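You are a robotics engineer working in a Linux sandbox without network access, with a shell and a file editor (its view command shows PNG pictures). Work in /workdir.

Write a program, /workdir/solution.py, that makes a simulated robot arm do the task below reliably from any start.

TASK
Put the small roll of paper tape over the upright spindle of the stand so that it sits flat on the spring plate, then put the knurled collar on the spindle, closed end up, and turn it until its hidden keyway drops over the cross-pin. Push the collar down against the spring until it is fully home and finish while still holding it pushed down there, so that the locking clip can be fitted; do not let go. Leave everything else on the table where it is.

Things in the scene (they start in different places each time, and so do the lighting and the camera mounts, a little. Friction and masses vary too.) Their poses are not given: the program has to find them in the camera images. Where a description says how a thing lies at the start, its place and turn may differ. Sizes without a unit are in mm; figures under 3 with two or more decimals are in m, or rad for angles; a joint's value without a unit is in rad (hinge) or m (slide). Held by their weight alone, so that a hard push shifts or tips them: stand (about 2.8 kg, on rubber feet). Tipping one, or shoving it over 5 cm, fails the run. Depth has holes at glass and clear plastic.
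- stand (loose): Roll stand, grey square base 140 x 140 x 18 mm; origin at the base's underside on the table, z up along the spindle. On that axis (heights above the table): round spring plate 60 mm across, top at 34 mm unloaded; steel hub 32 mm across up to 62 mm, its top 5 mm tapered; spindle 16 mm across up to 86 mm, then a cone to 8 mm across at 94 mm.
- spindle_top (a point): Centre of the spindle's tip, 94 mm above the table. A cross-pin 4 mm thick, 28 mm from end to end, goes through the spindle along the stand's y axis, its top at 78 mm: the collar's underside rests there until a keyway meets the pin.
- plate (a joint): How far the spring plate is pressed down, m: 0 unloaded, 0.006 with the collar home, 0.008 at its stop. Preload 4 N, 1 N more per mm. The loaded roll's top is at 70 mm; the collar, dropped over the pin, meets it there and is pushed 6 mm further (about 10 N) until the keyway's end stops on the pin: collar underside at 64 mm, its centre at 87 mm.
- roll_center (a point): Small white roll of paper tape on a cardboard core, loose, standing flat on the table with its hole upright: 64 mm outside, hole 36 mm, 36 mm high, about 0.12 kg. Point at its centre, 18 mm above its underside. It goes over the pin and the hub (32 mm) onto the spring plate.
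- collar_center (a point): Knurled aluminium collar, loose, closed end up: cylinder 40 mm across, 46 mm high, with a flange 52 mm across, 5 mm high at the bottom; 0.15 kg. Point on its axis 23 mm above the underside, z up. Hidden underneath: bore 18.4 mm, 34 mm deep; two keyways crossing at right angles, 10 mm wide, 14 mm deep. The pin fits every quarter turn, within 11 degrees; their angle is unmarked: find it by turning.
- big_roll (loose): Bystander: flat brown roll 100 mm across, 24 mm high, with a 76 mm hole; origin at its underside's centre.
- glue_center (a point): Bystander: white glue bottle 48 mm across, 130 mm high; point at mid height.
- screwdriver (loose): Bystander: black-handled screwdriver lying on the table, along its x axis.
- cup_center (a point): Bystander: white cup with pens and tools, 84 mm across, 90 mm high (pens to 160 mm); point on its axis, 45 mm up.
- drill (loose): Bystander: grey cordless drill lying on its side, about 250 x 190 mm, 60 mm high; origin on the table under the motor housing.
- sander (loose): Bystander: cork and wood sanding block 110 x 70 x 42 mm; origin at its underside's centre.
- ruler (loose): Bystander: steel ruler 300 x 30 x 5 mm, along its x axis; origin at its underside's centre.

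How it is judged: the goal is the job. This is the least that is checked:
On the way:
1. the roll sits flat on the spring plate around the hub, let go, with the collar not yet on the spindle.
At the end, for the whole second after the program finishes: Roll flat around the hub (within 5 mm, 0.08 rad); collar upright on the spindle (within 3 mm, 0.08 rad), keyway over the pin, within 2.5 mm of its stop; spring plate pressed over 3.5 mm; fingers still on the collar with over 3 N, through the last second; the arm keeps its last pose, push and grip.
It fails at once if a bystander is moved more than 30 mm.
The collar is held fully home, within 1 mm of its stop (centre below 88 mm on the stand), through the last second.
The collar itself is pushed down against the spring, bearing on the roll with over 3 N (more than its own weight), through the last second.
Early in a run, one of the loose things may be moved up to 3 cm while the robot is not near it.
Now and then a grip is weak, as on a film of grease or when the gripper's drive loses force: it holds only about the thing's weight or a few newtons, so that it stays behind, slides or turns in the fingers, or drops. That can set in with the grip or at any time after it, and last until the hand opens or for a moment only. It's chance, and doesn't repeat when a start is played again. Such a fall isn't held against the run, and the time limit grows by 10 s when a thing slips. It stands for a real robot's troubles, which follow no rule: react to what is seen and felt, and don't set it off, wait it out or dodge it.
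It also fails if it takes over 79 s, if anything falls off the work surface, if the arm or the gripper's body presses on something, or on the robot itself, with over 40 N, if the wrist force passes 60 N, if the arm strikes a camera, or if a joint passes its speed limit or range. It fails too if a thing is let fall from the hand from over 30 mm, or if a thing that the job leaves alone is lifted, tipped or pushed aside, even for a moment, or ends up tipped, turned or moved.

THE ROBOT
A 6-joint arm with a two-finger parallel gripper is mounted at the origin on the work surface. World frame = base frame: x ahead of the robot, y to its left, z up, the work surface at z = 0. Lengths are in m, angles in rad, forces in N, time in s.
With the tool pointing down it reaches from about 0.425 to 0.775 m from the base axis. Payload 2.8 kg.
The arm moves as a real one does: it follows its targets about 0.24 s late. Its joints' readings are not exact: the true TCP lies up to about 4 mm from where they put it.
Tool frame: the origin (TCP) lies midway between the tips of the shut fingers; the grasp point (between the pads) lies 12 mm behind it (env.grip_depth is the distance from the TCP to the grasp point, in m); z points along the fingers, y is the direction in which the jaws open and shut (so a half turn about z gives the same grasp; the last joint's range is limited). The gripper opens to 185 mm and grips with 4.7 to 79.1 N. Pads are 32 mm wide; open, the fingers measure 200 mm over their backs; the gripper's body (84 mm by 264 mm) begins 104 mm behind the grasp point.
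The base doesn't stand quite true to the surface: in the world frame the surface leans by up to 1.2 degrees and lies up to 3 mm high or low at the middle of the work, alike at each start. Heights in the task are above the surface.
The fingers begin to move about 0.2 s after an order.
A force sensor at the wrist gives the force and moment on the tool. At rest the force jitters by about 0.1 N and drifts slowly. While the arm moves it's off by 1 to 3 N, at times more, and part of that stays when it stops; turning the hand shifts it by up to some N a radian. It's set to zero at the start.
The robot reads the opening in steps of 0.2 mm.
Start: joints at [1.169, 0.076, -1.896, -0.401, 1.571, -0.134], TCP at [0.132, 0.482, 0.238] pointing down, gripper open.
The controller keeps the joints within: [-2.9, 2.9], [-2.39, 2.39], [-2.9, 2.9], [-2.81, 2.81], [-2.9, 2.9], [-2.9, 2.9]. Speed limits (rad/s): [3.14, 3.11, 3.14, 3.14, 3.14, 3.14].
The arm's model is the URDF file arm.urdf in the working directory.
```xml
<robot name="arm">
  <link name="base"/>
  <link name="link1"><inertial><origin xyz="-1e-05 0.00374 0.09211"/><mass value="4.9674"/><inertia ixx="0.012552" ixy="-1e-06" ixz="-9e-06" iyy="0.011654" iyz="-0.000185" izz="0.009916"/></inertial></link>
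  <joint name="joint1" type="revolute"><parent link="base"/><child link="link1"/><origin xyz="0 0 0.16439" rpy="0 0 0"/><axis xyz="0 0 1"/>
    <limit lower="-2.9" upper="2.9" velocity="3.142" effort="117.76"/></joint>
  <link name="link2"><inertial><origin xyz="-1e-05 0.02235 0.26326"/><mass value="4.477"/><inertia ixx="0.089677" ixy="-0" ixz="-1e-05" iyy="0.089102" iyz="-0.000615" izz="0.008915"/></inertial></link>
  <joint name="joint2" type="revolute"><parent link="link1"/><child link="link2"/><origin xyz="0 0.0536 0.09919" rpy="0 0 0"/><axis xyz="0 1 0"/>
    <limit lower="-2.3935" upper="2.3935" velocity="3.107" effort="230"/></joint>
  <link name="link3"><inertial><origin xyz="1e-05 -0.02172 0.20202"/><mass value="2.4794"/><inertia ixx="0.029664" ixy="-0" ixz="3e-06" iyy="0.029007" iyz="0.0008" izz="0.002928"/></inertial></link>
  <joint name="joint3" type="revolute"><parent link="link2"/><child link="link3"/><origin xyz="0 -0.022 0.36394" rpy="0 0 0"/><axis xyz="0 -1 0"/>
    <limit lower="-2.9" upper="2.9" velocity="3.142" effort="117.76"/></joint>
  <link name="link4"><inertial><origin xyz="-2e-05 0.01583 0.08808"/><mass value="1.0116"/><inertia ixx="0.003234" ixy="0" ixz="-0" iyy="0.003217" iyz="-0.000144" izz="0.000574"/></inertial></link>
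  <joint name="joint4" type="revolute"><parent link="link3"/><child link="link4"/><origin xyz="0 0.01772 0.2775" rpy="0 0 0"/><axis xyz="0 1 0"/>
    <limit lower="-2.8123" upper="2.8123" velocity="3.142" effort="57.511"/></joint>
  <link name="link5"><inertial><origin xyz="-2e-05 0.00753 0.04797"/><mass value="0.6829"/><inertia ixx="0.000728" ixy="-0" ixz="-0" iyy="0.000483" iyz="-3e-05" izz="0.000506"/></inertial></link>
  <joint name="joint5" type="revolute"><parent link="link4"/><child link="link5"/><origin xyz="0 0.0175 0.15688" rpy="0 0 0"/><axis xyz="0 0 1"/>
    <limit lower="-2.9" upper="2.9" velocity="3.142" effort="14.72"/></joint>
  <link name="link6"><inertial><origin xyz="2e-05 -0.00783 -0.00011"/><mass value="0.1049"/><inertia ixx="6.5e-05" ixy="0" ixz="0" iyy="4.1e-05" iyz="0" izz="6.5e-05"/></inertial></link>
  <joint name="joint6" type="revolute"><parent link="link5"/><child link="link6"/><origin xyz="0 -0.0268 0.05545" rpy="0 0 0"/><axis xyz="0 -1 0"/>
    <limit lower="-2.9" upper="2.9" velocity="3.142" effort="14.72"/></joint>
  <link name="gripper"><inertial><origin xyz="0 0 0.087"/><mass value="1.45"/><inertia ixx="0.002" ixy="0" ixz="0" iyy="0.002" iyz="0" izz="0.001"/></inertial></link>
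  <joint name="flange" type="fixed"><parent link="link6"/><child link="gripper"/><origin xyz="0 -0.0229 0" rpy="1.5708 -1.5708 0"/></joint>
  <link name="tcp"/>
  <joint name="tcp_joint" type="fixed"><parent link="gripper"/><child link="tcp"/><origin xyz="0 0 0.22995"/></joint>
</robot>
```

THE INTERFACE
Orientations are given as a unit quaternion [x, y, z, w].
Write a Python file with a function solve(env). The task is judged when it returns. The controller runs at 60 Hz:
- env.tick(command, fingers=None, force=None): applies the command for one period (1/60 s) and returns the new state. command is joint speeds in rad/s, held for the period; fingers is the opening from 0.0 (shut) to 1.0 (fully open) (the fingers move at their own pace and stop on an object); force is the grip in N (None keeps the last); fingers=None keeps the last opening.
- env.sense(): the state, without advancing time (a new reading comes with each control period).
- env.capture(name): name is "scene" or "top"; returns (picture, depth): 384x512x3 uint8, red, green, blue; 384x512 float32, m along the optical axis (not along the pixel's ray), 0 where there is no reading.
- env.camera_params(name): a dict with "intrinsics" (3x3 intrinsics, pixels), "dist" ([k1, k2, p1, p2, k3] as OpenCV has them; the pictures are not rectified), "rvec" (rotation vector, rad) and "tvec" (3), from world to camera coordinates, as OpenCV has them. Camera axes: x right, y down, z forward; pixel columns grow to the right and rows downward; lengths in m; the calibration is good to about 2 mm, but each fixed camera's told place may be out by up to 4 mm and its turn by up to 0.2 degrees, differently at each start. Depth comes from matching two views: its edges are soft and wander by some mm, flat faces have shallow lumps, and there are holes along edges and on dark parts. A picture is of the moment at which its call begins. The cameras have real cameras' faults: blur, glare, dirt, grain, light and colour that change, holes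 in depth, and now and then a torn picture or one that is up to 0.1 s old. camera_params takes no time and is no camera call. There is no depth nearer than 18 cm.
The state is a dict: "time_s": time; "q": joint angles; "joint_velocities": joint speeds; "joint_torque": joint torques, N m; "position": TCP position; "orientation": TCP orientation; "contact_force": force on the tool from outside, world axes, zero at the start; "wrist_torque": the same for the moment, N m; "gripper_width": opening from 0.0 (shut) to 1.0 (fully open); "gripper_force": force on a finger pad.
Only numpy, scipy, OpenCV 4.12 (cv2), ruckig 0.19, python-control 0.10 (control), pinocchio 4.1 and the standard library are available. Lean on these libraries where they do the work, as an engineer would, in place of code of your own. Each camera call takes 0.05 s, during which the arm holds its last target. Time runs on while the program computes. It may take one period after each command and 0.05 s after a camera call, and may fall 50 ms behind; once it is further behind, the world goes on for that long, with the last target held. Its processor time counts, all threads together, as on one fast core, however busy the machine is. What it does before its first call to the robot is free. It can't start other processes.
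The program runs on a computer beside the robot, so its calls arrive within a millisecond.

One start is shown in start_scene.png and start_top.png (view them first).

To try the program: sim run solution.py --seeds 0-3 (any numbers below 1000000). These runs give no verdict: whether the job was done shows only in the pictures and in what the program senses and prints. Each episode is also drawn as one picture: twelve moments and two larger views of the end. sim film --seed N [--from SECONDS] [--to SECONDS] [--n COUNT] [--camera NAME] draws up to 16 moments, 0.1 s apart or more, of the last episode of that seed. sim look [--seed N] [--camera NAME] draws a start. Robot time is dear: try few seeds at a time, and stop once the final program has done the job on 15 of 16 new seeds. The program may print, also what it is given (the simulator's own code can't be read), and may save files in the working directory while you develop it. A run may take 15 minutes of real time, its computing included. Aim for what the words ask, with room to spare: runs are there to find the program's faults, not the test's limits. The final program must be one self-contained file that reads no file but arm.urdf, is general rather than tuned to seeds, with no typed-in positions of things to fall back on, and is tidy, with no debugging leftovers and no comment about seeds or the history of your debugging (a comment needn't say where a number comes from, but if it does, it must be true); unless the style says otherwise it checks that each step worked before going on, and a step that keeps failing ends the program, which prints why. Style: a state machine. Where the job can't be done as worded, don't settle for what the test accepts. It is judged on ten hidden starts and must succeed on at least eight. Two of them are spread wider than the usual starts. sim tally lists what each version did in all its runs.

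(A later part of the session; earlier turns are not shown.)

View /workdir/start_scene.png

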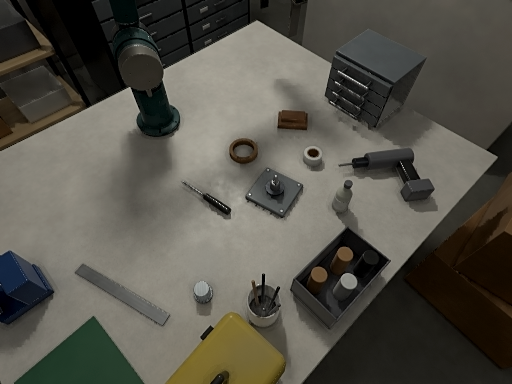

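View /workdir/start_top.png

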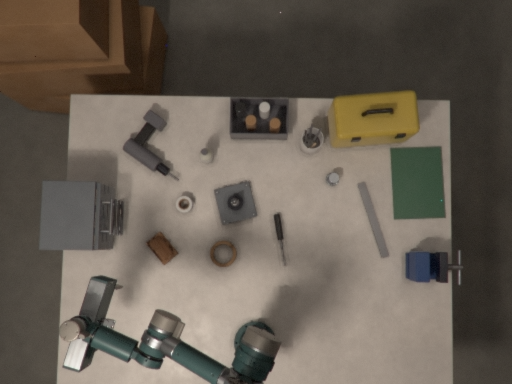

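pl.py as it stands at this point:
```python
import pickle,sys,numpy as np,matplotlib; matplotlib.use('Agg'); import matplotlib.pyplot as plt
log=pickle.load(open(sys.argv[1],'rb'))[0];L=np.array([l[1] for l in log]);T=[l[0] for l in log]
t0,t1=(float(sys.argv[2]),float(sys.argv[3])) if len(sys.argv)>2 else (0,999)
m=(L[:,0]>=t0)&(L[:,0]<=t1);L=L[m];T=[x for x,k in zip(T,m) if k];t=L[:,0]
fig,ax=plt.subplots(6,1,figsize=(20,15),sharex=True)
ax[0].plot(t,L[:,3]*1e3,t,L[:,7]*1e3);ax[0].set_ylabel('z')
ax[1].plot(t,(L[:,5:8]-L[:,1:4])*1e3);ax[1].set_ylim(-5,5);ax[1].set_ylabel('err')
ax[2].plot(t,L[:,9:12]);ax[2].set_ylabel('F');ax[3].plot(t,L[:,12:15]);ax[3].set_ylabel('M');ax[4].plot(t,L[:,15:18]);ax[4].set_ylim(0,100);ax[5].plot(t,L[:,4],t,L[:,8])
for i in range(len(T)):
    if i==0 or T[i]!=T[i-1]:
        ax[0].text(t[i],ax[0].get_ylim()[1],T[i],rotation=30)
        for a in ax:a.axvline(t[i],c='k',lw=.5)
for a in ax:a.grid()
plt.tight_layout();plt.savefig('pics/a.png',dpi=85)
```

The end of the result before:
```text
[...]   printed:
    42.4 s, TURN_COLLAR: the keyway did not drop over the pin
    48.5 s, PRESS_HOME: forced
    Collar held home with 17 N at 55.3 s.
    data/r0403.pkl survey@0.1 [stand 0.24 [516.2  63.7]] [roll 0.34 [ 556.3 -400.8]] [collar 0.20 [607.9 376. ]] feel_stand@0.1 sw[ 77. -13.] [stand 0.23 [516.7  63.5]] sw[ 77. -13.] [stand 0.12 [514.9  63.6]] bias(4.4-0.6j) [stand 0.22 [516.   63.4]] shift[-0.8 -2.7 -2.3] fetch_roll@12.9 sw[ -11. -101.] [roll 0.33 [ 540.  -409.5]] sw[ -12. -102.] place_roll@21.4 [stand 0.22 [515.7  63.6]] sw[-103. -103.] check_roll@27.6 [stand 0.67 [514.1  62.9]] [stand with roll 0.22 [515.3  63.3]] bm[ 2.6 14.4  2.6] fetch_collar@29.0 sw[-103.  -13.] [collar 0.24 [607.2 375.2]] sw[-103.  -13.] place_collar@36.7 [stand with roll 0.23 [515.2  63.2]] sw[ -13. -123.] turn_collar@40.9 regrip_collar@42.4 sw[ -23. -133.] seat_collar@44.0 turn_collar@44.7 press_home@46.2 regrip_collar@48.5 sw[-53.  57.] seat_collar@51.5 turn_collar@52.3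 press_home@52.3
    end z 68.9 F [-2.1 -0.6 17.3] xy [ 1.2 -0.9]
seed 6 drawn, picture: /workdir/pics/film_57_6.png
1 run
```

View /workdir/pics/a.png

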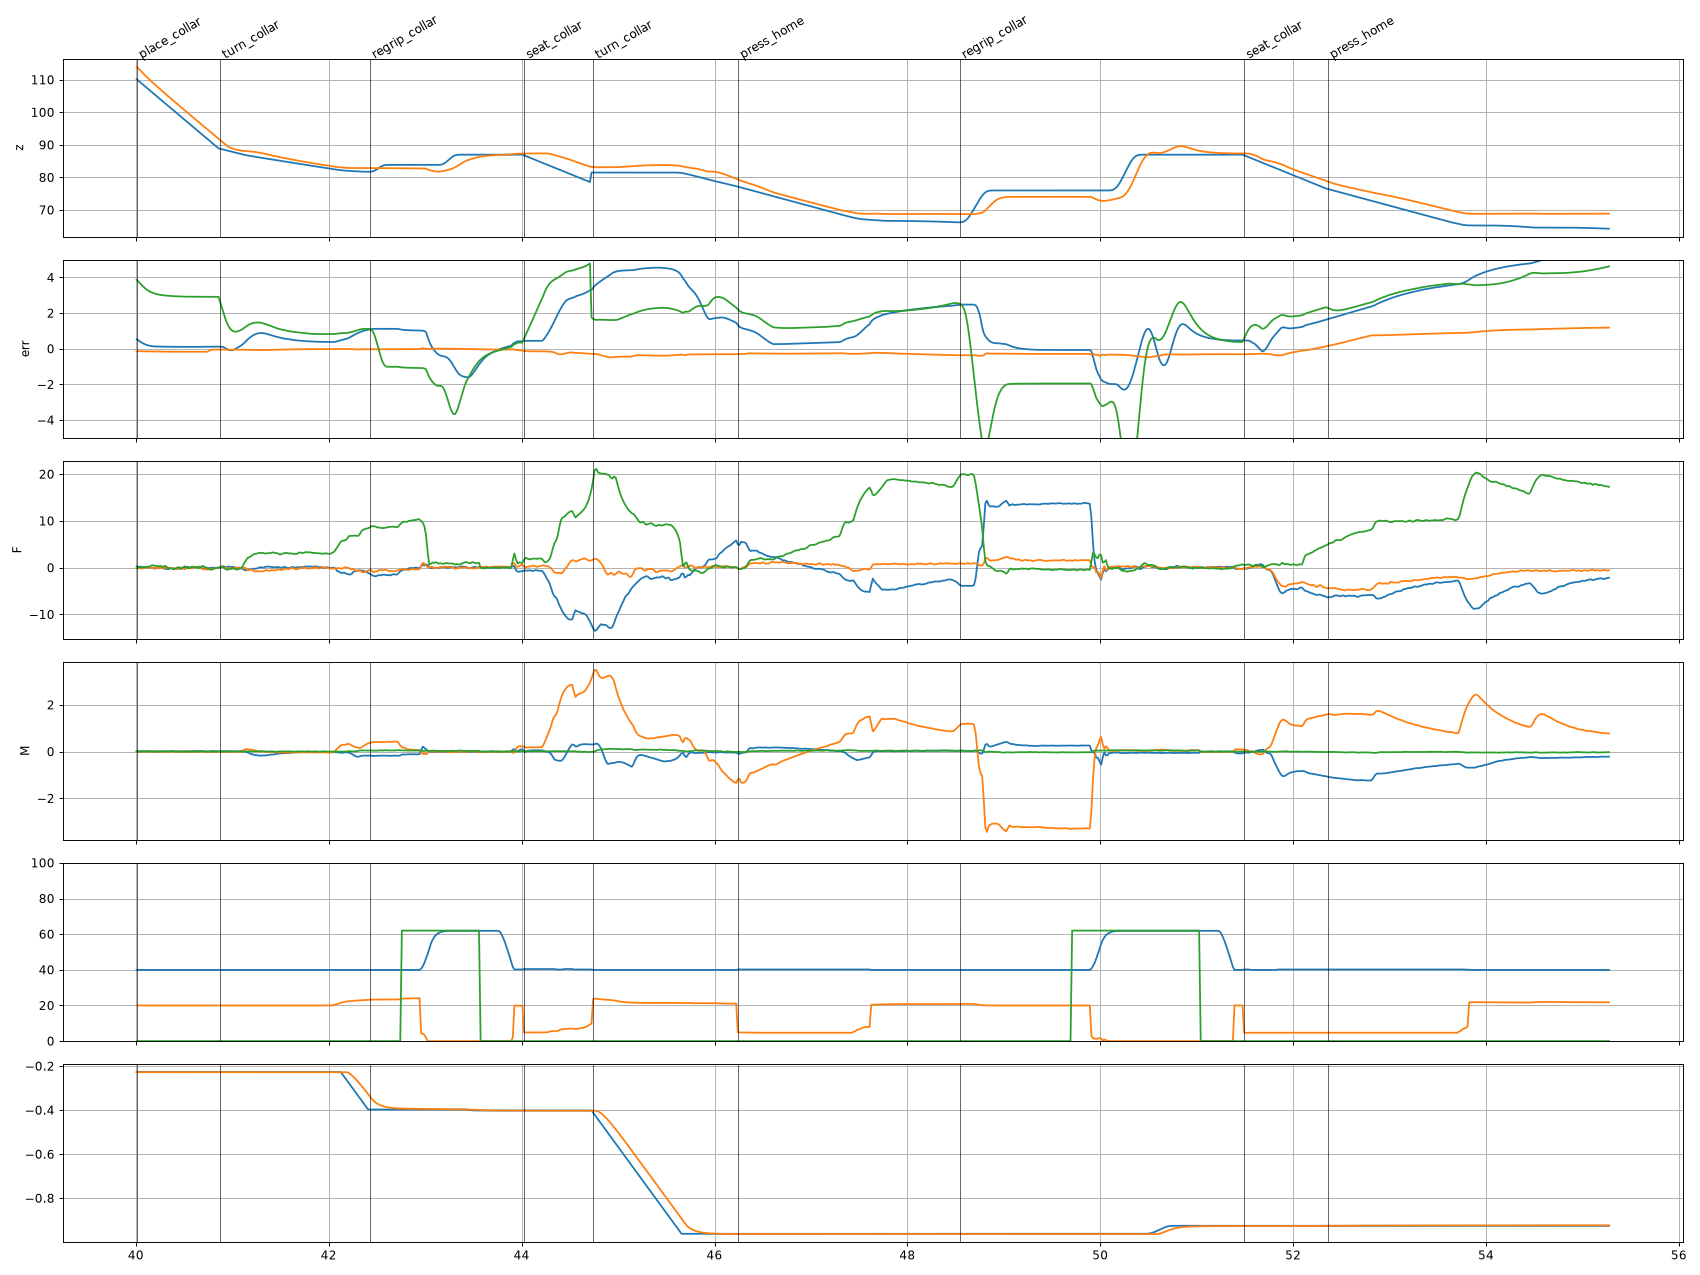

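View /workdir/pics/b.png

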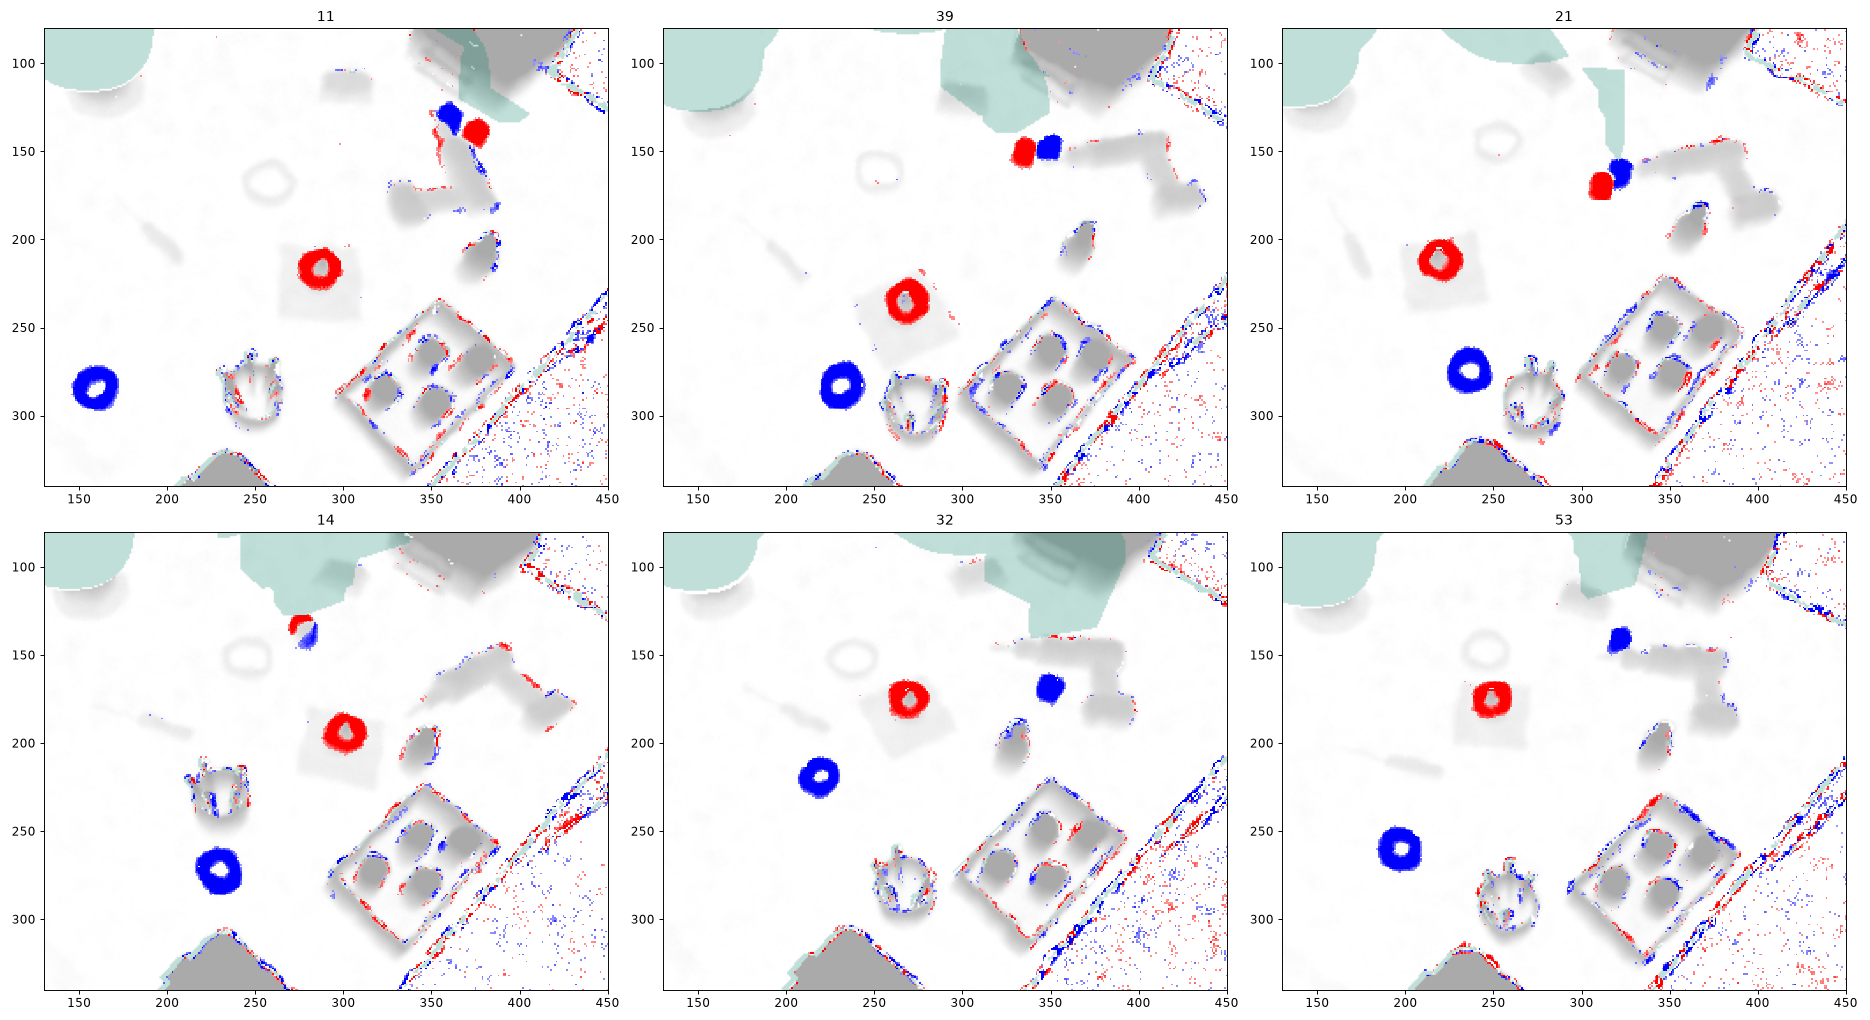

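```bash
cd /workdir; python pl.py data/r7692.pkl 31 48; python - <<'E'
import pickle,numpy as np
from scipy.ndimage import shift
from scipy.optimize import least_squares
L=pickle.load(open('/workdir/data/r7692.pkl','rb'))[1];h0=np.nan_to_num(L[0][1].astype(float))
for t,h in L[1:]:
    o=[]
    for w in(np.s_[143:156,350:378],np.s_[165:195,322:348],np.s_[170:190,368:392]):
        x=h.astype(float)[w];m=np.isfinite(x)
        o.append(least_squares(lambda p:(shift(h0,p,order=1)[w]-x)[m]*100,[.01,.01],diff_step=None).x.round(2) if m.mean()>.9 else None)
    print(t,o)
E
```

View /workdir/pics/a.png

```text
4.1833 [None, None, array([ 0.  , -0.22])]
5.6417 [array([-0.46, -0.22]), None, array([-0.24,  0.13])]
14.5167 [array([-0.75, -0.35]), array([0.17, 0.1 ]), array([-0.1 ,  0.27])]
22.4 [array([-0.35, -0.15]), array([-0.34,  0.2 ]), array([0.11, 0.14])]
28.9833 [None, None, array([-0.32, -0.11])]
31.4167 [array([ 0.14, -0.3 ]), array([-0.24,  0.17]), array([ 0.06, -0.17])]
40.175 [array([-0.3 , -1.11]), array([0.11, 0.3 ]), array([-0.85, -0.65])]
40.7833 [array([-0.33, -0.96]), array([0.06, 0.32]), array([-0.95, -0.4 ])]
41.5583 [array([ 0.04, -0.89]), array([0.19, 0.06]), array([-0.85, -0.31])]
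47.5333 [array([-1.21, -0.93]), array([0.06, 0.38]), array([-0.88, -0.34])]
52.75 [None, None, None]
```

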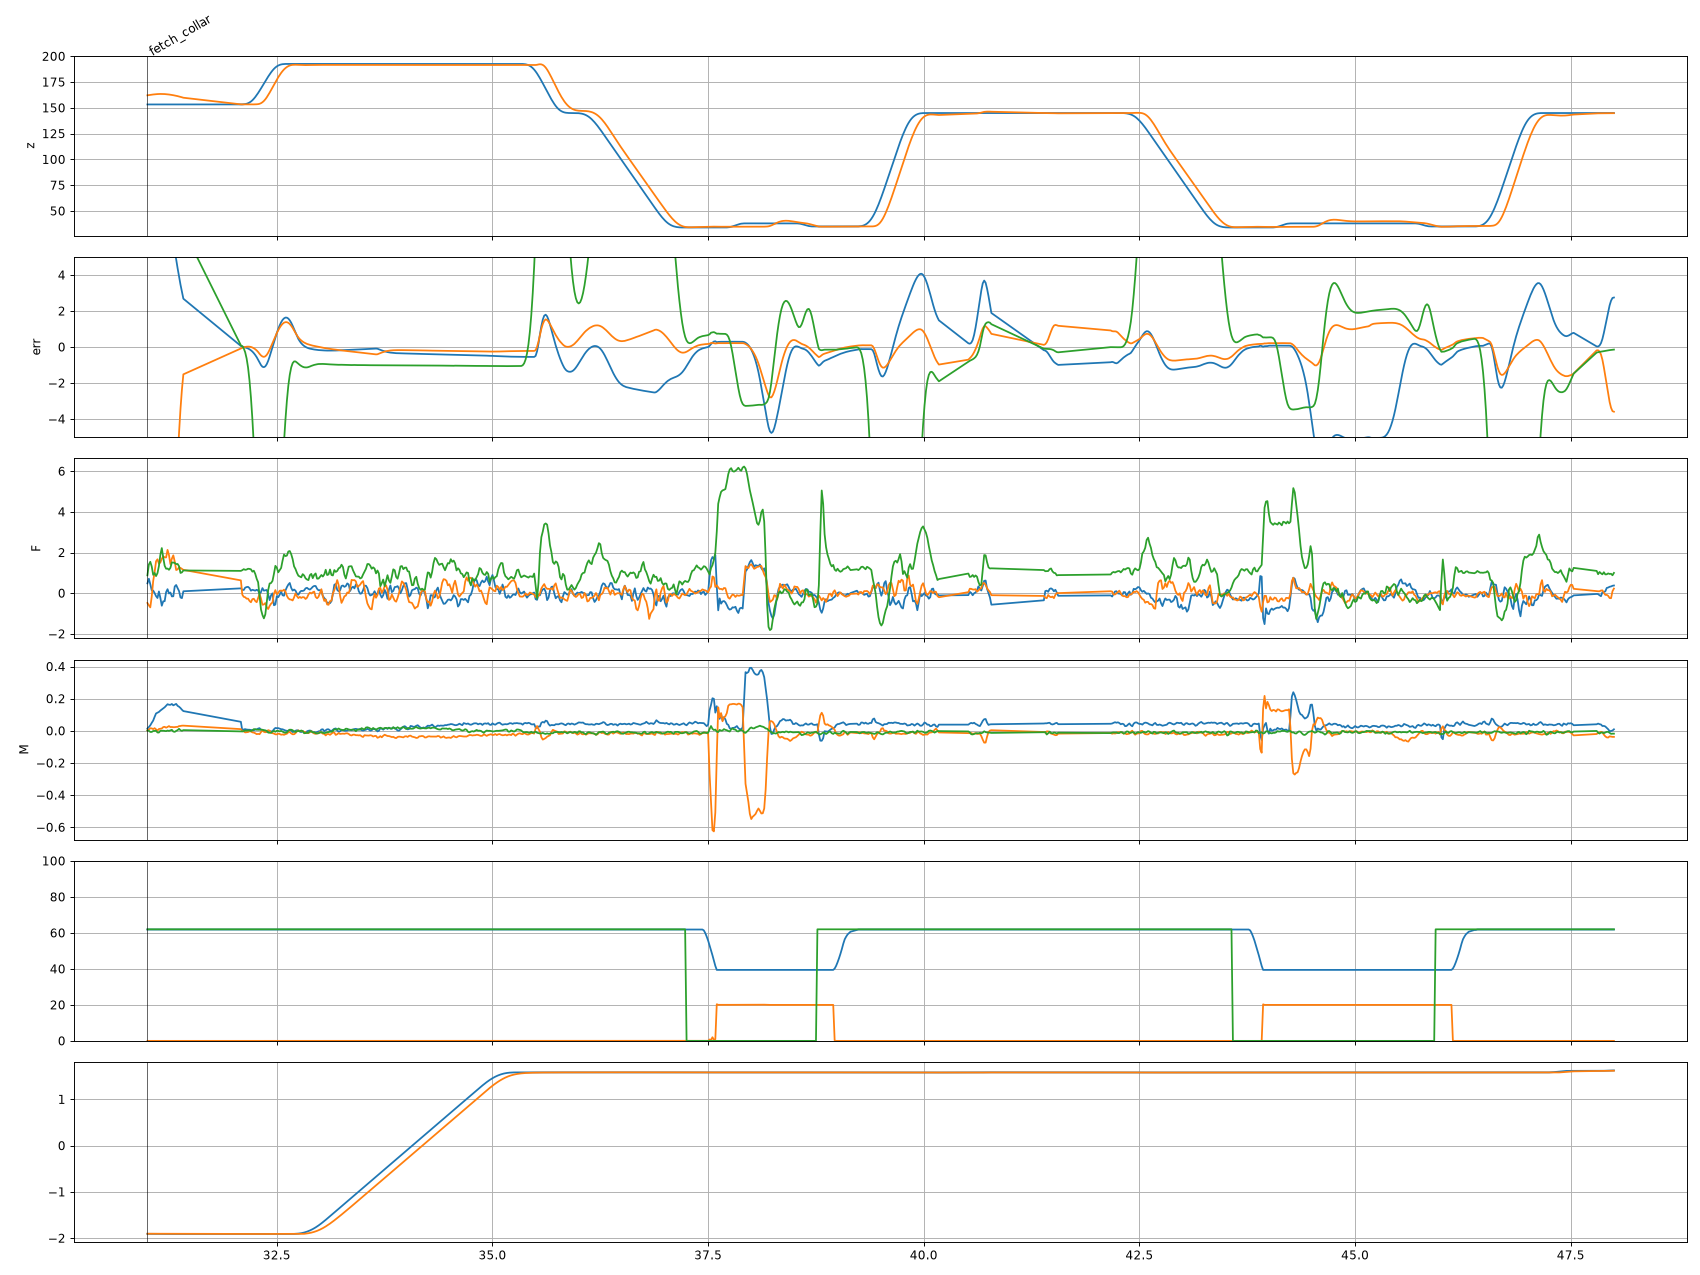

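```bash
cd /workdir; sed -n '1,/^class Job/p' solution.py; python -m pyflakes solution.py 2>&1 | head; awk 'length>120' solution.py
```

```text
"""Load a roll of tape onto a spindle, key the collar over the cross-pin and hold it home.

The parts are found by fitting their known shapes to the oblique camera's depth image.  Camera and arm
disagree by more than the fits allow, so the rest is done by touch: the fingers feel out the hub and
the spring plate, and centre each part in the hand by gripping it from two directions.

Poses are (x, y, z, yaw) of the TCP in the table's frame, the tool square to the table.  Units are SI.
"""
from collections import Counter, deque
from dataclasses import dataclass
from enum import Enum, auto
from itertools import product

import cv2
import numpy as np
import pinocchio as pin
import ruckig
from scipy.spatial.transform import Rotation

DT = 1 / 60
MAX_OPENING = 0.185
LIGHT_GRIP, FIRM_GRIP = 4.7, 20.0
MAX_FAILURES = 4

# Turns of the hand in degrees, best first: between two pinches of the hub, between two grips on a part,
# and in search of the keyway.
PINCH_TURNS, CENTRING_TURNS, KEY_TURNS = (90, 75, 60, 45, 30), (90, 75, 60, 45, 30, 0), (110, 90, 70)

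HUB_WIDTH = 0.032
PLATE_TOP, HUB_TOP, PIN_TOP, SPINDLE_TOP = 0.034, 0.062, 0.078, 0.094
COLLAR_HOME, FLANGE_TOP = 0.064, 0.005
TIPS_ON_PIN = PIN_TOP + FLANGE_TOP          # TCP heights with the fingertips on the collar's flange
TIPS_AT_HOME = COLLAR_HOME + FLANGE_TOP
KEYED = TIPS_ON_PIN - 0.004                 # a height reached only with the keyway over the pin
PEN_TOP = 0.160
HOVER = 0.145                               # a part held by its very top still clears the spindle
INSERT_PUSH, TURN_PUSH, HOME_PUSH = 10.0, 9.0, 19.0


@dataclass(frozen=True)
class Shape:
    """Coaxial tubes (outer radius, hole radius, top) on an optional square base (half side, top)."""
    name: str
    tubes: tuple
    base: tuple = ()

    @property
    def top(self):
        return max(tube[2] for tube in self.tubes)

    @property
    def core(self):
        return Shape(self.name, self.tubes)

    @property
    def radius(self):
        return self.base[0] * np.sqrt(2) if self.base else max(tube[0] for tube in self.tubes)


@dataclass(frozen=True)
class Part:
    """A shape and how it is picked up: its width, the opening to approach with, the fingertips' height."""
    shape: Shape
    width: float
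    opening: float
    grip_height: float


@dataclass(frozen=True)
class Box:
    """An upright box fixed to the hand; heights are above the TCP."""
    half_x: float
    half_y: float
    bottom: float
    top: float
    centre_x: float = 0.0

    def corners(self, pose):
        x, y, z = np.transpose(list(product((-self.half_x, self.half_x), (-self.half_y, self.half_y),
                                            (self.bottom, self.top))))
        return np.c_[np.c_[x + self.centre_x, y] @ hand_axes(pose[3]), z] + pose[:3]

    def gaps(self, points, pose):
        """Horizontal distance of each point from the box."""
        local = (points[:, :2] - pose[:2]) @ hand_axes(pose[3]).T - (self.centre_x, 0)
        return np.hypot(*np.maximum(np.abs(local) - (self.half_x, self.half_y), 0).T)


STAND = Shape("stand", ((0.030, 0, PLATE_TOP), (0.016, 0, 0.060), (0.008, 0, 0.090)), (0.070, 0.018))
LOADED = Shape("stand with roll", STAND.tubes + ((0.032, 0.018, 0.070),), STAND.base)
CAPPED = Shape("stand with collar", LOADED.tubes + ((0.026, 0, 0.079), (0.020, 0, 0.120)), STAND.base)
SURROUNDINGS = Shape("place where the part was", ((0.080, 0, 0.046),))
ROLL = Part(Shape("roll", ((0.032, 0.018, 0.036),)), 0.064, 0.084, 0.012)
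COLLAR = Part(Shape("collar", ((0.026, 0, FLANGE_TOP), (0.020, 0, 0.046))), 0.040, 0.062, 0.010)


class Fault(Exception):
    """A step did not work."""


class Lost(Fault):
    """The part is no longer between the fingers."""

    def __init__(self, part):
        super().__init__(f"the {part.shape.name} slipped out of the fingers")
        self.part = part


def jaw_axis(yaw):
    return np.array([np.sin(yaw), -np.cos(yaw)])


def hand_axes(yaw):
    return np.array([[np.cos(yaw), np.sin(yaw)], jaw_axis(yaw)])


def within_wrist_range(xy, yaw):
    bearing = np.arctan2(xy[1], xy[0])
    return np.clip(yaw, bearing - 2.65, bearing + 2.65)


def hand_boxes(opening, hang=0.0):
    """Fingertips, finger roots, body and the bracket on its side, and a part hanging below if there is one."""
    boxes = [Box(0.016, opening / 2 + 0.008, 0.0, 0.040), Box(0.020, opening / 2 + 0.018, 0.040, 0.116),
             Box(0.042, 0.132, 0.116, 0.235), Box(0.030, 0.025, 0.116, 0.160, centre_x=-0.030)]
    return boxes + [Box(0.032, 0.032, -hang, 0.040)] if hang else boxes


class Camera:
    """The depth camera; it gives images of height above the table and fits shapes to them."""

    BLUR = 1.4          # softness of depth edges, pixels
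    GOOD_FIT = 0.7

    def __init__(self, env, name):
        self.env, self.name = env, name
        self.params = env.camera_params(name)
        self.focal = self.params["intrinsics"][0, 0]
        rows, cols = np.mgrid[:384, :512].astype(np.float32)
        flat = cv2.undistortPoints(np.dstack([cols, rows]).reshape(-1, 1, 2),
                                   self.params["intrinsics"], self.params["dist"])
        turn = cv2.Rodrigues(self.params["rvec"])[0]
        rays = np.dstack([flat.reshape(384, 512, 2), np.ones((384, 512))]) @ turn
        eye = -turn.T @ np.ravel(self.params["tvec"])
        self.table = self.fit_table(eye + rays * self.depth(3)[..., None])
        self.eye = self.table.actInv(eye)
        self.rays = (rays @ self.table.rotation).astype(np.float32)
        # A pixel's ray passes height h at ground + h * slope.
        self.slope = self.rays[..., :2] / self.rays[..., 2:]
        self.ground = (self.eye[:2] - self.slope * self.eye[2]).astype(np.float32)

    @staticmethod
    def fit_table(points):
        points = points[::2, ::2].reshape(-1, 3)
        x, y, z = points.T
        points = points[(x > 0.15) & (np.hypot(x, y) < 0.85) & (np.abs(z) < 0.035)]
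        design = np.c_[points[:, :2], np.ones(len(points))]
        keep = np.ones(len(points), bool)
        for tolerance in (0.015, 0.010, 0.007, 0.005, 0.005):
            plane = np.linalg.lstsq(design[keep], points[keep, 2], rcond=None)[0]
            keep = np.abs(points[:, 2] - design @ plane) < tolerance
        turn = Rotation.align_vectors([[-plane[0], -plane[1], 1]], [[0, 0, 1]])[0].as_matrix()
        return pin.SE3(turn, np.array([0, 0, plane[2]]))

    def depth(self, frames):
        """Median of each pixel's readings; NaN where there is none."""
        pictures, depths = zip(*(self.env.capture(self.name) for _ in range(frames)))
        self.picture = np.sum(pictures, axis=0, dtype=np.float32)
        stack = np.sort(depths, axis=0)
        count = (stack > 0).sum(0)
        middle = frames - 1 - np.array([count // 2, np.maximum(count - 1, 0) // 2])
        return np.where(count > 0, np.take_along_axis(stack, middle, 0).mean(0), np.nan)

    def heights(self, frames=4):
        return (self.eye[2] + self.rays[..., 2] * self.depth(frames)).astype(np.float32)

    def points(self, heights, keep, window=np.s_[:]):
        return np.c_[self.ground[window][keep] + self.slope[window][keep] * heights[keep, None], heights[keep]]

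    def pixels(self, points):
        p = self.params
        world = np.atleast_2d(points) @ self.table.rotation.T + self.table.translation
        return cv2.projectPoints(world, p["rvec"], p["tvec"], p["intrinsics"], p["dist"])[0].reshape(-1, 2)

    def window(self, shape, pose):
        """The image region around a shape, or None if the shape is not wholly in the picture."""
        extents = [(shape.radius, 0)] + [(tube[0], tube[2]) for tube in shape.tubes]
        px = self.pixels([[pose[0] + dx, pose[1] + dy, z] for r, z in extents for dx in (-r, r) for dy in (-r, r)])
        (u0, v0), (u1, v1) = (px.min(0) - 4).astype(int), (px.max(0) + 6).astype(int)
        return np.s_[v0:v1, u0:u1] if min(u0, v0) >= 0 and u1 <= 512 and v1 <= 384 else None

    def render(self, shape, pose, window, fine=2):
        """The heights the camera would report in the window for a shape at (x, y, yaw)."""
        gx, gy = cv2.split(cv2.resize(self.ground[window], None, fx=fine, fy=fine) - np.float32(pose[:2]))
        sx, sy = cv2.split(cv2.resize(self.slope[window], None, fx=fine, fy=fine))
        lean = sx * sx + sy * sy + 1e-9
        nearest = -(gx * sx + gy * sy) / lean       # height at which a ray is nearest to the axis
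        miss = (gx + nearest * sx) ** 2 + (gy + nearest * sy) ** 2
        image = np.zeros_like(lean)
        for outer, inner, top in shape.tubes:
            half = np.sqrt(np.maximum(outer ** 2 - miss, 0) / lean)
            hit = np.where((half > 0) & (nearest - half < top), np.minimum(nearest + half, top), 0)
            if inner:
                half = np.sqrt(np.maximum(inner ** 2 - miss, 0) / lean)
                hit = np.where(np.abs(top - nearest) < half, nearest - half, hit)
            image = np.maximum(image, hit)
        if shape.base:
            half_side, low, high = shape.base[0], 0.0, shape.base[1]
            for angle in (pose[2], pose[2] + np.pi / 2):
                c, s = float(np.cos(angle)), float(np.sin(angle))
                start, rate = gx * c + gy * s, sx * c + sy * s + 1e-9
                ends = (-half_side - start) / rate, (half_side - start) / rate
                low, high = np.maximum(low, np.minimum(*ends)), np.minimum(high, np.maximum(*ends))
            image = np.maximum(image, np.where(high >= low, high, 0))
        image = cv2.resize(image, None, fx=1 / fine, fy=1 / fine, interpolation=cv2.INTER_AREA)
        return cv2.GaussianBlur(image, (0, 0), self.BLUR)

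    def best_match(self, heights, shapes, pose):
        """Which of some shapes has the tubes seen at a pose, and the mean difference in height."""
        window = self.window(shapes[-1], pose)
        core = self.outline(shapes[-1].core, pose)[window] & np.isfinite(heights[window])
        if not core.any():
            return None, np.inf
        errors = [np.abs(self.render(shape, pose, window) - heights[window])[core].mean() for shape in shapes]
        return shapes[np.argmin(errors)], min(errors)

    def expected(self, shape, pose):
        """A whole image of heights with nothing in it but the shape."""
        image = np.zeros(self.ground.shape[:2], np.float32)
        window = self.window(shape, pose)
        if window is not None:
            image[window] = self.render(shape, pose, window)
        return image

    def outline(self, shape, pose):
        """Mask of the pixels that a shape touches, soft edges included."""
        return cv2.dilate(self.expected(shape, pose), np.ones((5, 5))) > 0.002

    def sharpen(self, heights):
        """Undo the slope that soft depth leaves behind every far edge."""
        distance = np.linalg.norm(self.ground - np.float32(self.eye[:2]), axis=2)
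        rise = sum(a * b for a, b in zip(np.gradient(heights), np.gradient(distance)))
        high = cv2.dilate(np.nan_to_num(heights, nan=-1.0), np.ones((5, 5)))
        low = cv2.erode(np.nan_to_num(heights, nan=1.0), np.ones((5, 5)))
        return np.where((rise < 0) & (high - low > 0.012), np.where(2 * heights > high + low, high, low), heights)

    def fit(self, heights, shape, guess):
        """Refine a pose by robust Gauss-Newton steps; returns (misfit, pose)."""
        window = self.window(shape, guess)
        if window is None:
            return np.inf, guess
        seen, outline = heights[window], self.outline(shape, guess)[window]
        valid = outline & np.isfinite(seen)
        if valid.sum() < 0.5 * outline.sum():
            return np.inf, guess
        spots, seen = self.points(seen, valid, window)[:, :2], seen[valid]

        def residual(pose):
            return (self.render(shape, pose, window)[valid] - seen) / 0.005

        def others(pose, r):
            """Pixels that show some other thing, standing next to the shape or in front of it."""
            return (r < -1.5) & (np.linalg.norm(spots - pose[:2], axis=1) > shape.radius + 0.004)

        def misfit(pose):
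            r = residual(pose)
            return float(np.where(others(pose, r), 0.9, np.log1p(r * r)).mean())

        turns = np.radians([0, -15, 15] if shape.base else [0])
        pose = min((np.add(guess, [0, 0, turn]) for turn in turns), key=misfit)
        nudges = np.diag([0.0015, 0.0015, 0.03])[:3 if shape.base else 2]
        for _ in range(10):
            r = residual(pose)
            jacobian = np.transpose([(residual(pose + d) - residual(pose - d)) / (2 * d.sum()) for d in nudges])
            weight = ~others(pose, r) / np.sqrt(1 + r * r / 4)
            step = np.linalg.lstsq(jacobian * weight[:, None], r * weight, rcond=None)[0]
            pose[:len(step)] -= step
            if np.abs(step[:2]).max() < 1e-4:
                break
        return misfit(pose), pose

    def find(self, heights, shape, near=None):
        """Best (misfit, pose) of a shape within some centimetres of `near`, or anywhere in reach."""
        if near is None:
            grid = product(np.arange(0.15, 0.9, 0.09), np.arange(-0.72, 0.73, 0.09))
            seeds = [xy for xy in grid if 0.33 < np.hypot(*xy) < 0.84]
        else:
            seeds = [near[:2]]
        hole = np.isnan(heights)
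        filled = np.clip(np.nan_to_num(heights), -0.01, shape.top + 0.015)
        around = cv2.blur(filled, (5, 5)) / np.maximum(cv2.blur(np.float32(~hole), (5, 5)), 0.01)
        filled = np.where(hole, around, filled)
        matches = [match for xy in seeds for match in self.match(filled, shape, xy)]
        guesses = []
        for _, guess in sorted(matches, key=lambda match: match[0]):
            if len(guesses) < (2 if shape.base else 12) and all(np.linalg.norm((guess - other)[:2]) > 0.02 for other in guesses):
                guesses.append(guess)
        if near is not None and not shape.base:
            guesses.append(near)
        poses = [self.fit(heights, shape, guess)[1] for guess in guesses]
        fits = [self.fit(heights, shape, pose) for pose in poses if shape.base or self.colourless(heights, shape, pose)]
        return min(fits, key=lambda fit: fit[0], default=(np.inf, None))

    def colourless(self, heights, shape, pose):
        """Whether the top of a shape is white or grey, taking the table around it for neutral."""
        outer, inner, top = shape.tubes[-1]
        ring = (outer + inner) / 2 * jaw_axis(np.arange(12) * np.pi / 6).T + pose[:2]
        u, v = np.clip(self.pixels(np.c_[ring, np.full(12, top)]).round(), 0, (511, 383)).astype(int).T
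        around = np.s_[max(v[0] - 40, 0):v[0] + 40, max(u[0] - 40, 0):u[0] + 40]
        table = self.picture[around][np.abs(heights[around]) < 0.005]
        if not len(table):
            return False
        tints = [np.median(rgb / (rgb.sum(1, keepdims=True) + 1), axis=0) for rgb in (self.picture[v, u], table)]
        return np.linalg.norm(tints[0] - tints[1]) < 0.07

    def match(self, heights, shape, xy):
< truncated lines 317-395 >
...get[:3], yaw], limit=9.0)
        self.wait(0.45)
        change = np.mean(self.forces, axis=0) - self.zero
        self.turning_bias += complex(*change[:2]) / (np.exp(1j * self.pose[3]) - np.exp(1j * before))
        self.q_goal = self.q_sent = np.array(self.state["q"])
        self.target = self.pose.copy()
        self.wait(self.forces.maxlen * DT)

    def shift_frame(self, offset):
        """Move the frame so that what was at `offset` is at the origin; the arm stays where it is."""
        self.table.translation = self.table.act(np.array(offset, float))
        self.target[:3] -= offset
        self.read()

    def step(self, target, lead=False):
        """Run one control period towards a pose, watching the wrist force and the part in the hand."""
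        q = self.solve_ik(target)
        aim = q + self.LEAD * (q - self.q_goal) / DT if lead else q
        speed = (aim - self.q_sent) / DT
        speed /= max(1, np.abs(speed).max() / self.JOINT_SPEED)
        self.target, self.q_goal, self.q_sent = np.array(target, float), q, self.q_sent + speed * DT
        self.state = self.env.tick(speed, self.opening / MAX_OPENING, self.grip)
        self.read()
        if self.held and self.width < self.held.width - 0.006:
            part, self.held = self.held, None
            self.opening = part.opening
            self.halt()
            raise Lost(part)

    def wait(self, seconds):
        for _ in range(round(seconds / DT)):
            self.step(self.target)

    def halt(self):
        """Stop where the arm is, rather than where it was heading."""
        self.step(self.pose)
        self.wait(0.3)

    def settle(self, tolerance=0.0015):
        for _ in range(round(0.8 / DT)):
            error = self.target - self.pose
            if np.linalg.norm(error[:3]) < tolerance and abs(error[3]) < 0.02:
                return
            self.step(self.target)

    def move(self, goal, speed=0.45, accel=1.2, limit=15.0):
        """Move in a straight line; a change of force beyond `limit` is a fault."""
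        q = self.solve_ik(goal, 20)
        if np.linalg.norm(self.tcp_frame(q).translation - goal[:3]) > 0.001 or abs(q[2]) < 0.2:
            raise Fault("the arm cannot reach that far")
        request = ruckig.InputParameter(4)
        request.current_position, request.target_position = list(self.target), list(goal)
        request.max_velocity = [speed] * 3 + [1.6]
        request.max_acceleration = [accel] * 3 + [5.0]
        request.max_jerk = [6 * accel] * 3 + [30.0]
        request.synchronization = ruckig.Synchronization.Phase
        path = ruckig.Trajectory(4)
        ruckig.Ruckig(4).calculate(request, path)
        start = self.force
        if not self.turning_bias:
            limit += 10 * abs(goal[3] - self.target[3])
        for t in np.arange(DT, path.duration + DT, DT):
            self.step(path.at_time(min(t, path.duration))[0], lead=True)
            if min(np.linalg.norm(self.force - start), np.linalg.norm(self.force)) > limit:
                self.halt()
                raise Fault("the hand met something on its way")

    def move_z(self, z, speed=0.25, **options):
        self.move([*self.target[:2], z, self.target[3]], speed, **options)

    def drive(self, sink, turn=0.0):
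        """One period of sinking and turning at the given rates while giving way to side forces."""
        side = self.force[:2]
        size = np.linalg.norm(side)
        give = side / max(size, 1e-6) * min(3.5e-4 * max(size - 1.5, 0), 0.004)
        self.step(self.target + np.r_[give, -sink, turn] * DT, lead=True)
        if np.linalg.norm(self.force) > 40:
            self.halt()
            raise Fault("the contact force grew too large")

    def lower(self, z, speed, force):
        """Sink until the TCP is down to z or the push reaches `force`; returns the height of contact, if any."""
        while self.pose[2] > z:
            if self.force[2] > force:
                touched = self.pose[2]
                self.step(np.r_[self.target[:2], touched - force / self.STIFFNESS, self.target[3]])
                return touched
            if self.target[2] < self.pose[2] - 0.02:
                raise Fault("the arm does not follow its target")
            self.drive(speed)
        return None

    def insert(self, z, speed, force):
        """Sink to z, slowing and giving way to whatever guides the part; False if it stalls on the way."""
        heights = deque(maxlen=round(0.8 / DT))
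        for _ in range(round(8.0 / DT)):
            if self.pose[2] <= z:
                return True
            if self.force[2] < force / 3:
                self.drive(speed)
            elif speed > 0.015:
                speed = 0.015
                self.step(np.r_[self.target[:2], self.pose[2] - force / self.STIFFNESS, self.target[3]])
            else:
                self.press(force)
            heights.append(self.pose[2])
            if len(heights) == heights.maxlen and heights[0] - heights[-1] < 0.0003:
                break
        return False

    def press(self, force, turn=0.0):
        """One period of building up a push.  The joints stick when reversed, so a small excess is left alone."""
        lack = force - self.force[2]
        self.drive(np.clip(8e-4 * (lack if lack > 0 else min(lack + 12, 0)), -0.004, 0.008), turn)

    def open(self, opening):
        self.held, self.opening = None, opening
        for _ in range(round(1.5 / DT)):
            if abs(self.width - opening) < 0.002:
                return
            self.step(self.target)
        raise Fault("the fingers do not reach their opening")

    def close(self, force):
        """Shut the fingers until they stall; returns the width."""
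        self.opening, self.grip = 0.0, force
        self.wait(0.25)
        widths = deque(maxlen=6)
        for _ in range(round(1.5 / DT)):
            self.step(self.target)
            widths.append(self.width)
            if len(widths) == widths.maxlen and np.ptp(widths) < 0.0003:
                break
        return self.width


class Workspace:
    """What stands on the table, as last seen past the arm, and where that leaves room for the hand."""

    INNER_REACH, OUTER_REACH = 0.39, 0.78
    MAY_HIDE = 0.03

    def __init__(self, camera, arm):
        self.camera, self.arm = camera, arm
        self.memory = np.full(camera.ground.shape[:2], np.nan, np.float32)
        self.outside = np.empty((0, 3))

    def add_outside(self, other):
        """Take from another camera the tall things that lie outside the main one's picture."""
        heights = other.heights(3)
        points = other.points(heights, (heights > 0.08) & (heights < 0.3))
        joints = self.arm.joint_points(self.arm.pose)
        points = points[np.linalg.norm(points[:, None, :2] - joints[:, :2], axis=2).min(1) > 0.25]
        if len(points):
            pixels = self.camera.pixels(points)
            self.outside = points[((pixels < 0) | (pixels > (511, 383))).any(1)]

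    def boxes(self):
        part = self.arm.held
        return hand_boxes(part.width, part.shape.top) if part else hand_boxes(self.arm.opening)

    def robot_mask(self, pose):
        camera = self.camera
        mask = np.zeros(self.memory.shape, np.uint8)
        for box in self.boxes():
            cv2.fillConvexPoly(mask, cv2.convexHull(camera.pixels(box.corners(pose)).astype(np.int32)), 1)
        joints = self.arm.joint_points(pose)
        pixels = camera.pixels(joints).astype(int).tolist()
        for i, radius in enumerate((0.11, 0.13, 0.13, 0.08, 0.07)):
            distance = np.linalg.norm(joints[i:i + 2] - camera.eye, axis=1).min()
            cv2.line(mask, pixels[i], pixels[i + 1], 1, int(2 * radius * camera.focal / distance))
        return cv2.dilate(mask, np.ones((13, 13))) > 0

    def look(self):
        """Heights with the robot blanked out; they also refresh the memory."""
        heights = self.camera.heights()
        heights[self.robot_mask(self.arm.pose)] = np.nan
        self.memory = np.where(np.isnan(heights), self.memory, heights)
        return heights

    def without(self, shape, pose):
        """The remembered heights, less what a shape accounts for."""
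        ceiling = cv2.dilate(self.camera.expected(shape, pose), np.ones((3, 3))) + 0.007
        return np.where(self.memory < ceiling, np.float32(0), self.memory)

    def forget(self, shape, pose):
        self.memory = self.without(shape, pose)

    def obstacles(self, heights):
        """Points (x, y, height).  Thin things read short in depth, so a tall reading may be a pen's tip."""
        heights = self.camera.sharpen(heights)
        points = np.r_[self.camera.points(heights, (heights > 0.009) & (heights < 0.3)), self.outside]
        height = points[:, 2]
        points[:, 2] = np.where(height > 0.105, np.maximum(height + 0.015, PEN_TOP + 0.005), 1.2 * height)
        return points

    def safe_height(self, start, goal):
        """The lowest TCP height at which the hand can cross from one pose to another."""
        points, change = self.obstacles(self.memory), np.subtract(goal, start)
        points = points[points[:, 2] > 0.08]
        height = HOVER
        for share in np.linspace(0, 1, int(np.linalg.norm(change[:2]) / 0.025 + abs(change[3]) / 0.2) + 2):
            pose = start + share * change
            near = points[np.abs(points[:, :2] - pose[:2]).max(1) < 0.18]
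            for box in self.boxes():
                below = near[box.gaps(near, pose) < 0.025, 2]
                height = max(height, below.max(initial=0) + 0.008 - box.bottom)
        return height

    def neighbours(self, shape, pose):
        points = self.obstacles(self.without(shape, pose))
        distance = np.linalg.norm(points[:, :2] - pose[:2], axis=1)
        return points[(distance > shape.core.radius + 0.003) & (distance < 0.22)]

    @staticmethod
    def room(points, pose, opening):
        """Distance from the hand to the nearest point, counted up to 25 mm."""
        room = 0.025
        for box in hand_boxes(opening):
            near = points[points[:, 2] > pose[2] + box.bottom - room]
            below = np.maximum(pose[2] + box.bottom - near[:, 2], 0)
            room = np.hypot(box.gaps(near, pose), below).min(initial=room)
        return room

    def sweep(self, shape, pose, z, opening, spans, least=0.002):
        """First and last yaw of a free turn of the hand about a shape: the first of `spans` (deg) to fit."""
        points = self.neighbours(shape, pose)
        yaws = np.arctan2(pose[1], pose[0]) + np.radians(np.arange(-150, 151, 5))
        room = np.array([self.room(points, np.r_[pose[:2], z, yaw], opening) for yaw in yaws])
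        for needed, span in product((0.018, 0.010, least), spans):
            steps = span // 5
            worst = np.lib.stride_tricks.sliding_window_view(room, steps + 1).min(1)
            options = [(abs(first - self.arm.target[3]) - 150 * worst[i], first, last)
                       for i in np.flatnonzero(worst >= needed)
                       for first, last in (yaws[[i, i + steps]], yaws[[i + steps, i]])]
            if options:
                return min(options)[1:]
        raise Fault(f"there is no room for the hand at the {shape.name}")

    def hemmed_in(self, part, pose):
        """Whether something is too close to a part for it to be gripped low and lifted straight up."""
        points = self.neighbours(part.shape, pose)
        touching = np.linalg.norm(points[:, :2] - pose[:2], axis=1) < part.shape.radius + 0.008
        room = max(self.room(points, np.r_[pose[:2], part.grip_height, yaw], part.opening)
                   for yaw in np.radians(np.arange(0, 360, 5)))
        return room < 0.008 or np.count_nonzero(points[touching, 2] > 0.025) > 3

    def way_out(self, part, hand):
        """The (x, y) to which the hand can draw a hemmed-in part for the most room."""
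        points = self.neighbours(part.shape, np.r_[hand[:2], 0])

        def clearances(xy):
            around = np.linalg.norm(points[:, :2] - xy, axis=1).min(initial=0.07) - part.shape.radius
            return np.array([around, self.room(points, np.r_[xy, hand[2:]], part.opening)])

        floor = np.minimum(clearances(hand[:2]) - 0.003, 0.003)
        options = []
        for angle in np.radians(np.arange(0, 360, 15)):
            tightest = np.inf
            for distance in np.arange(0.01, 0.061, 0.01):
                xy = hand[:2] + distance * jaw_axis(angle)
                clear = clearances(xy)
                if (clear < floor).any() or not self.INNER_REACH < np.linalg.norm(xy) < self.OUTER_REACH - 0.015:
                    break
                tightest = min(tightest, clear.min())
                options.append((clear.sum() + tightest - 0.1 * distance, *xy))
        return np.array(max(options)[1:]) if options else hand[:2]

    def hidden(self, outlines, hand):
        """Share of a shape that the arm would hide, from the outlines of its core and of the whole."""
        mask = self.robot_mask(hand)
        core, whole = (np.count_nonzero(mask & outline) / max(np.count_nonzero(outline), 1) for outline in outlines)
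        return max(core, whole / 4)

    def outlines(self, shape, pose):
        return self.camera.outline(shape.core, pose), self.camera.outline(shape, pose)

    def in_sight(self, shape, pose):
        return self.hidden(self.outlines(shape, pose), self.arm.target) < self.MAY_HIDE

    def viewpoint(self, shape, pose, yaw):
        """A pose close to a shape from which the arm does not hide it."""
        away = np.arctan2(*(pose[:2] - self.camera.eye[:2])[::-1])
        options = []
        for distance, angle, z in product((0, 0.04, 0.08, 0.12, 0.17), (0, -0.7, 0.7, -1.4, 1.4), (HOVER, 0.2, 0.26)):
            xy = pose[:2] + distance * np.array([np.cos(away + angle), np.sin(away + angle)])
            if self.INNER_REACH < np.linalg.norm(xy) < self.OUTER_REACH and (distance or not angle):
                detour = np.linalg.norm(xy - self.arm.target[:2]) + distance + 2 * z
                options.append((detour, np.r_[xy, z, within_wrist_range(xy, yaw)]))
        if not options:
            raise Fault(f"the {shape.name} is out of reach")
        outlines, tried = self.outlines(shape, pose), []
        for _, view in sorted(options, key=lambda option: option[0]):
            tried.append((self.hidden(outlines, view), view))
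            if tried[-1][0] < self.MAY_HIDE:
                break
        return min(tried, key=lambda option: option[0])[1]


class State(Enum):
    SURVEY = auto()
    FEEL_STAND = auto()
    FETCH_ROLL = auto()
    PLACE_ROLL = auto()
    CHECK_ROLL = auto()
    FETCH_COLLAR = auto()
    PLACE_COLLAR = auto()
    FIND_COLLAR = auto()
    REGRIP_COLLAR = auto()
    SEAT_COLLAR = auto()
    TURN_COLLAR = auto()
    PRESS_HOME = auto()
    DONE = auto()


class Job:
            if len(guesses) < (2 if shape.base else 12) and all(np.linalg.norm((guess - other)[:2]) > 0.02 for other in guesses):
```

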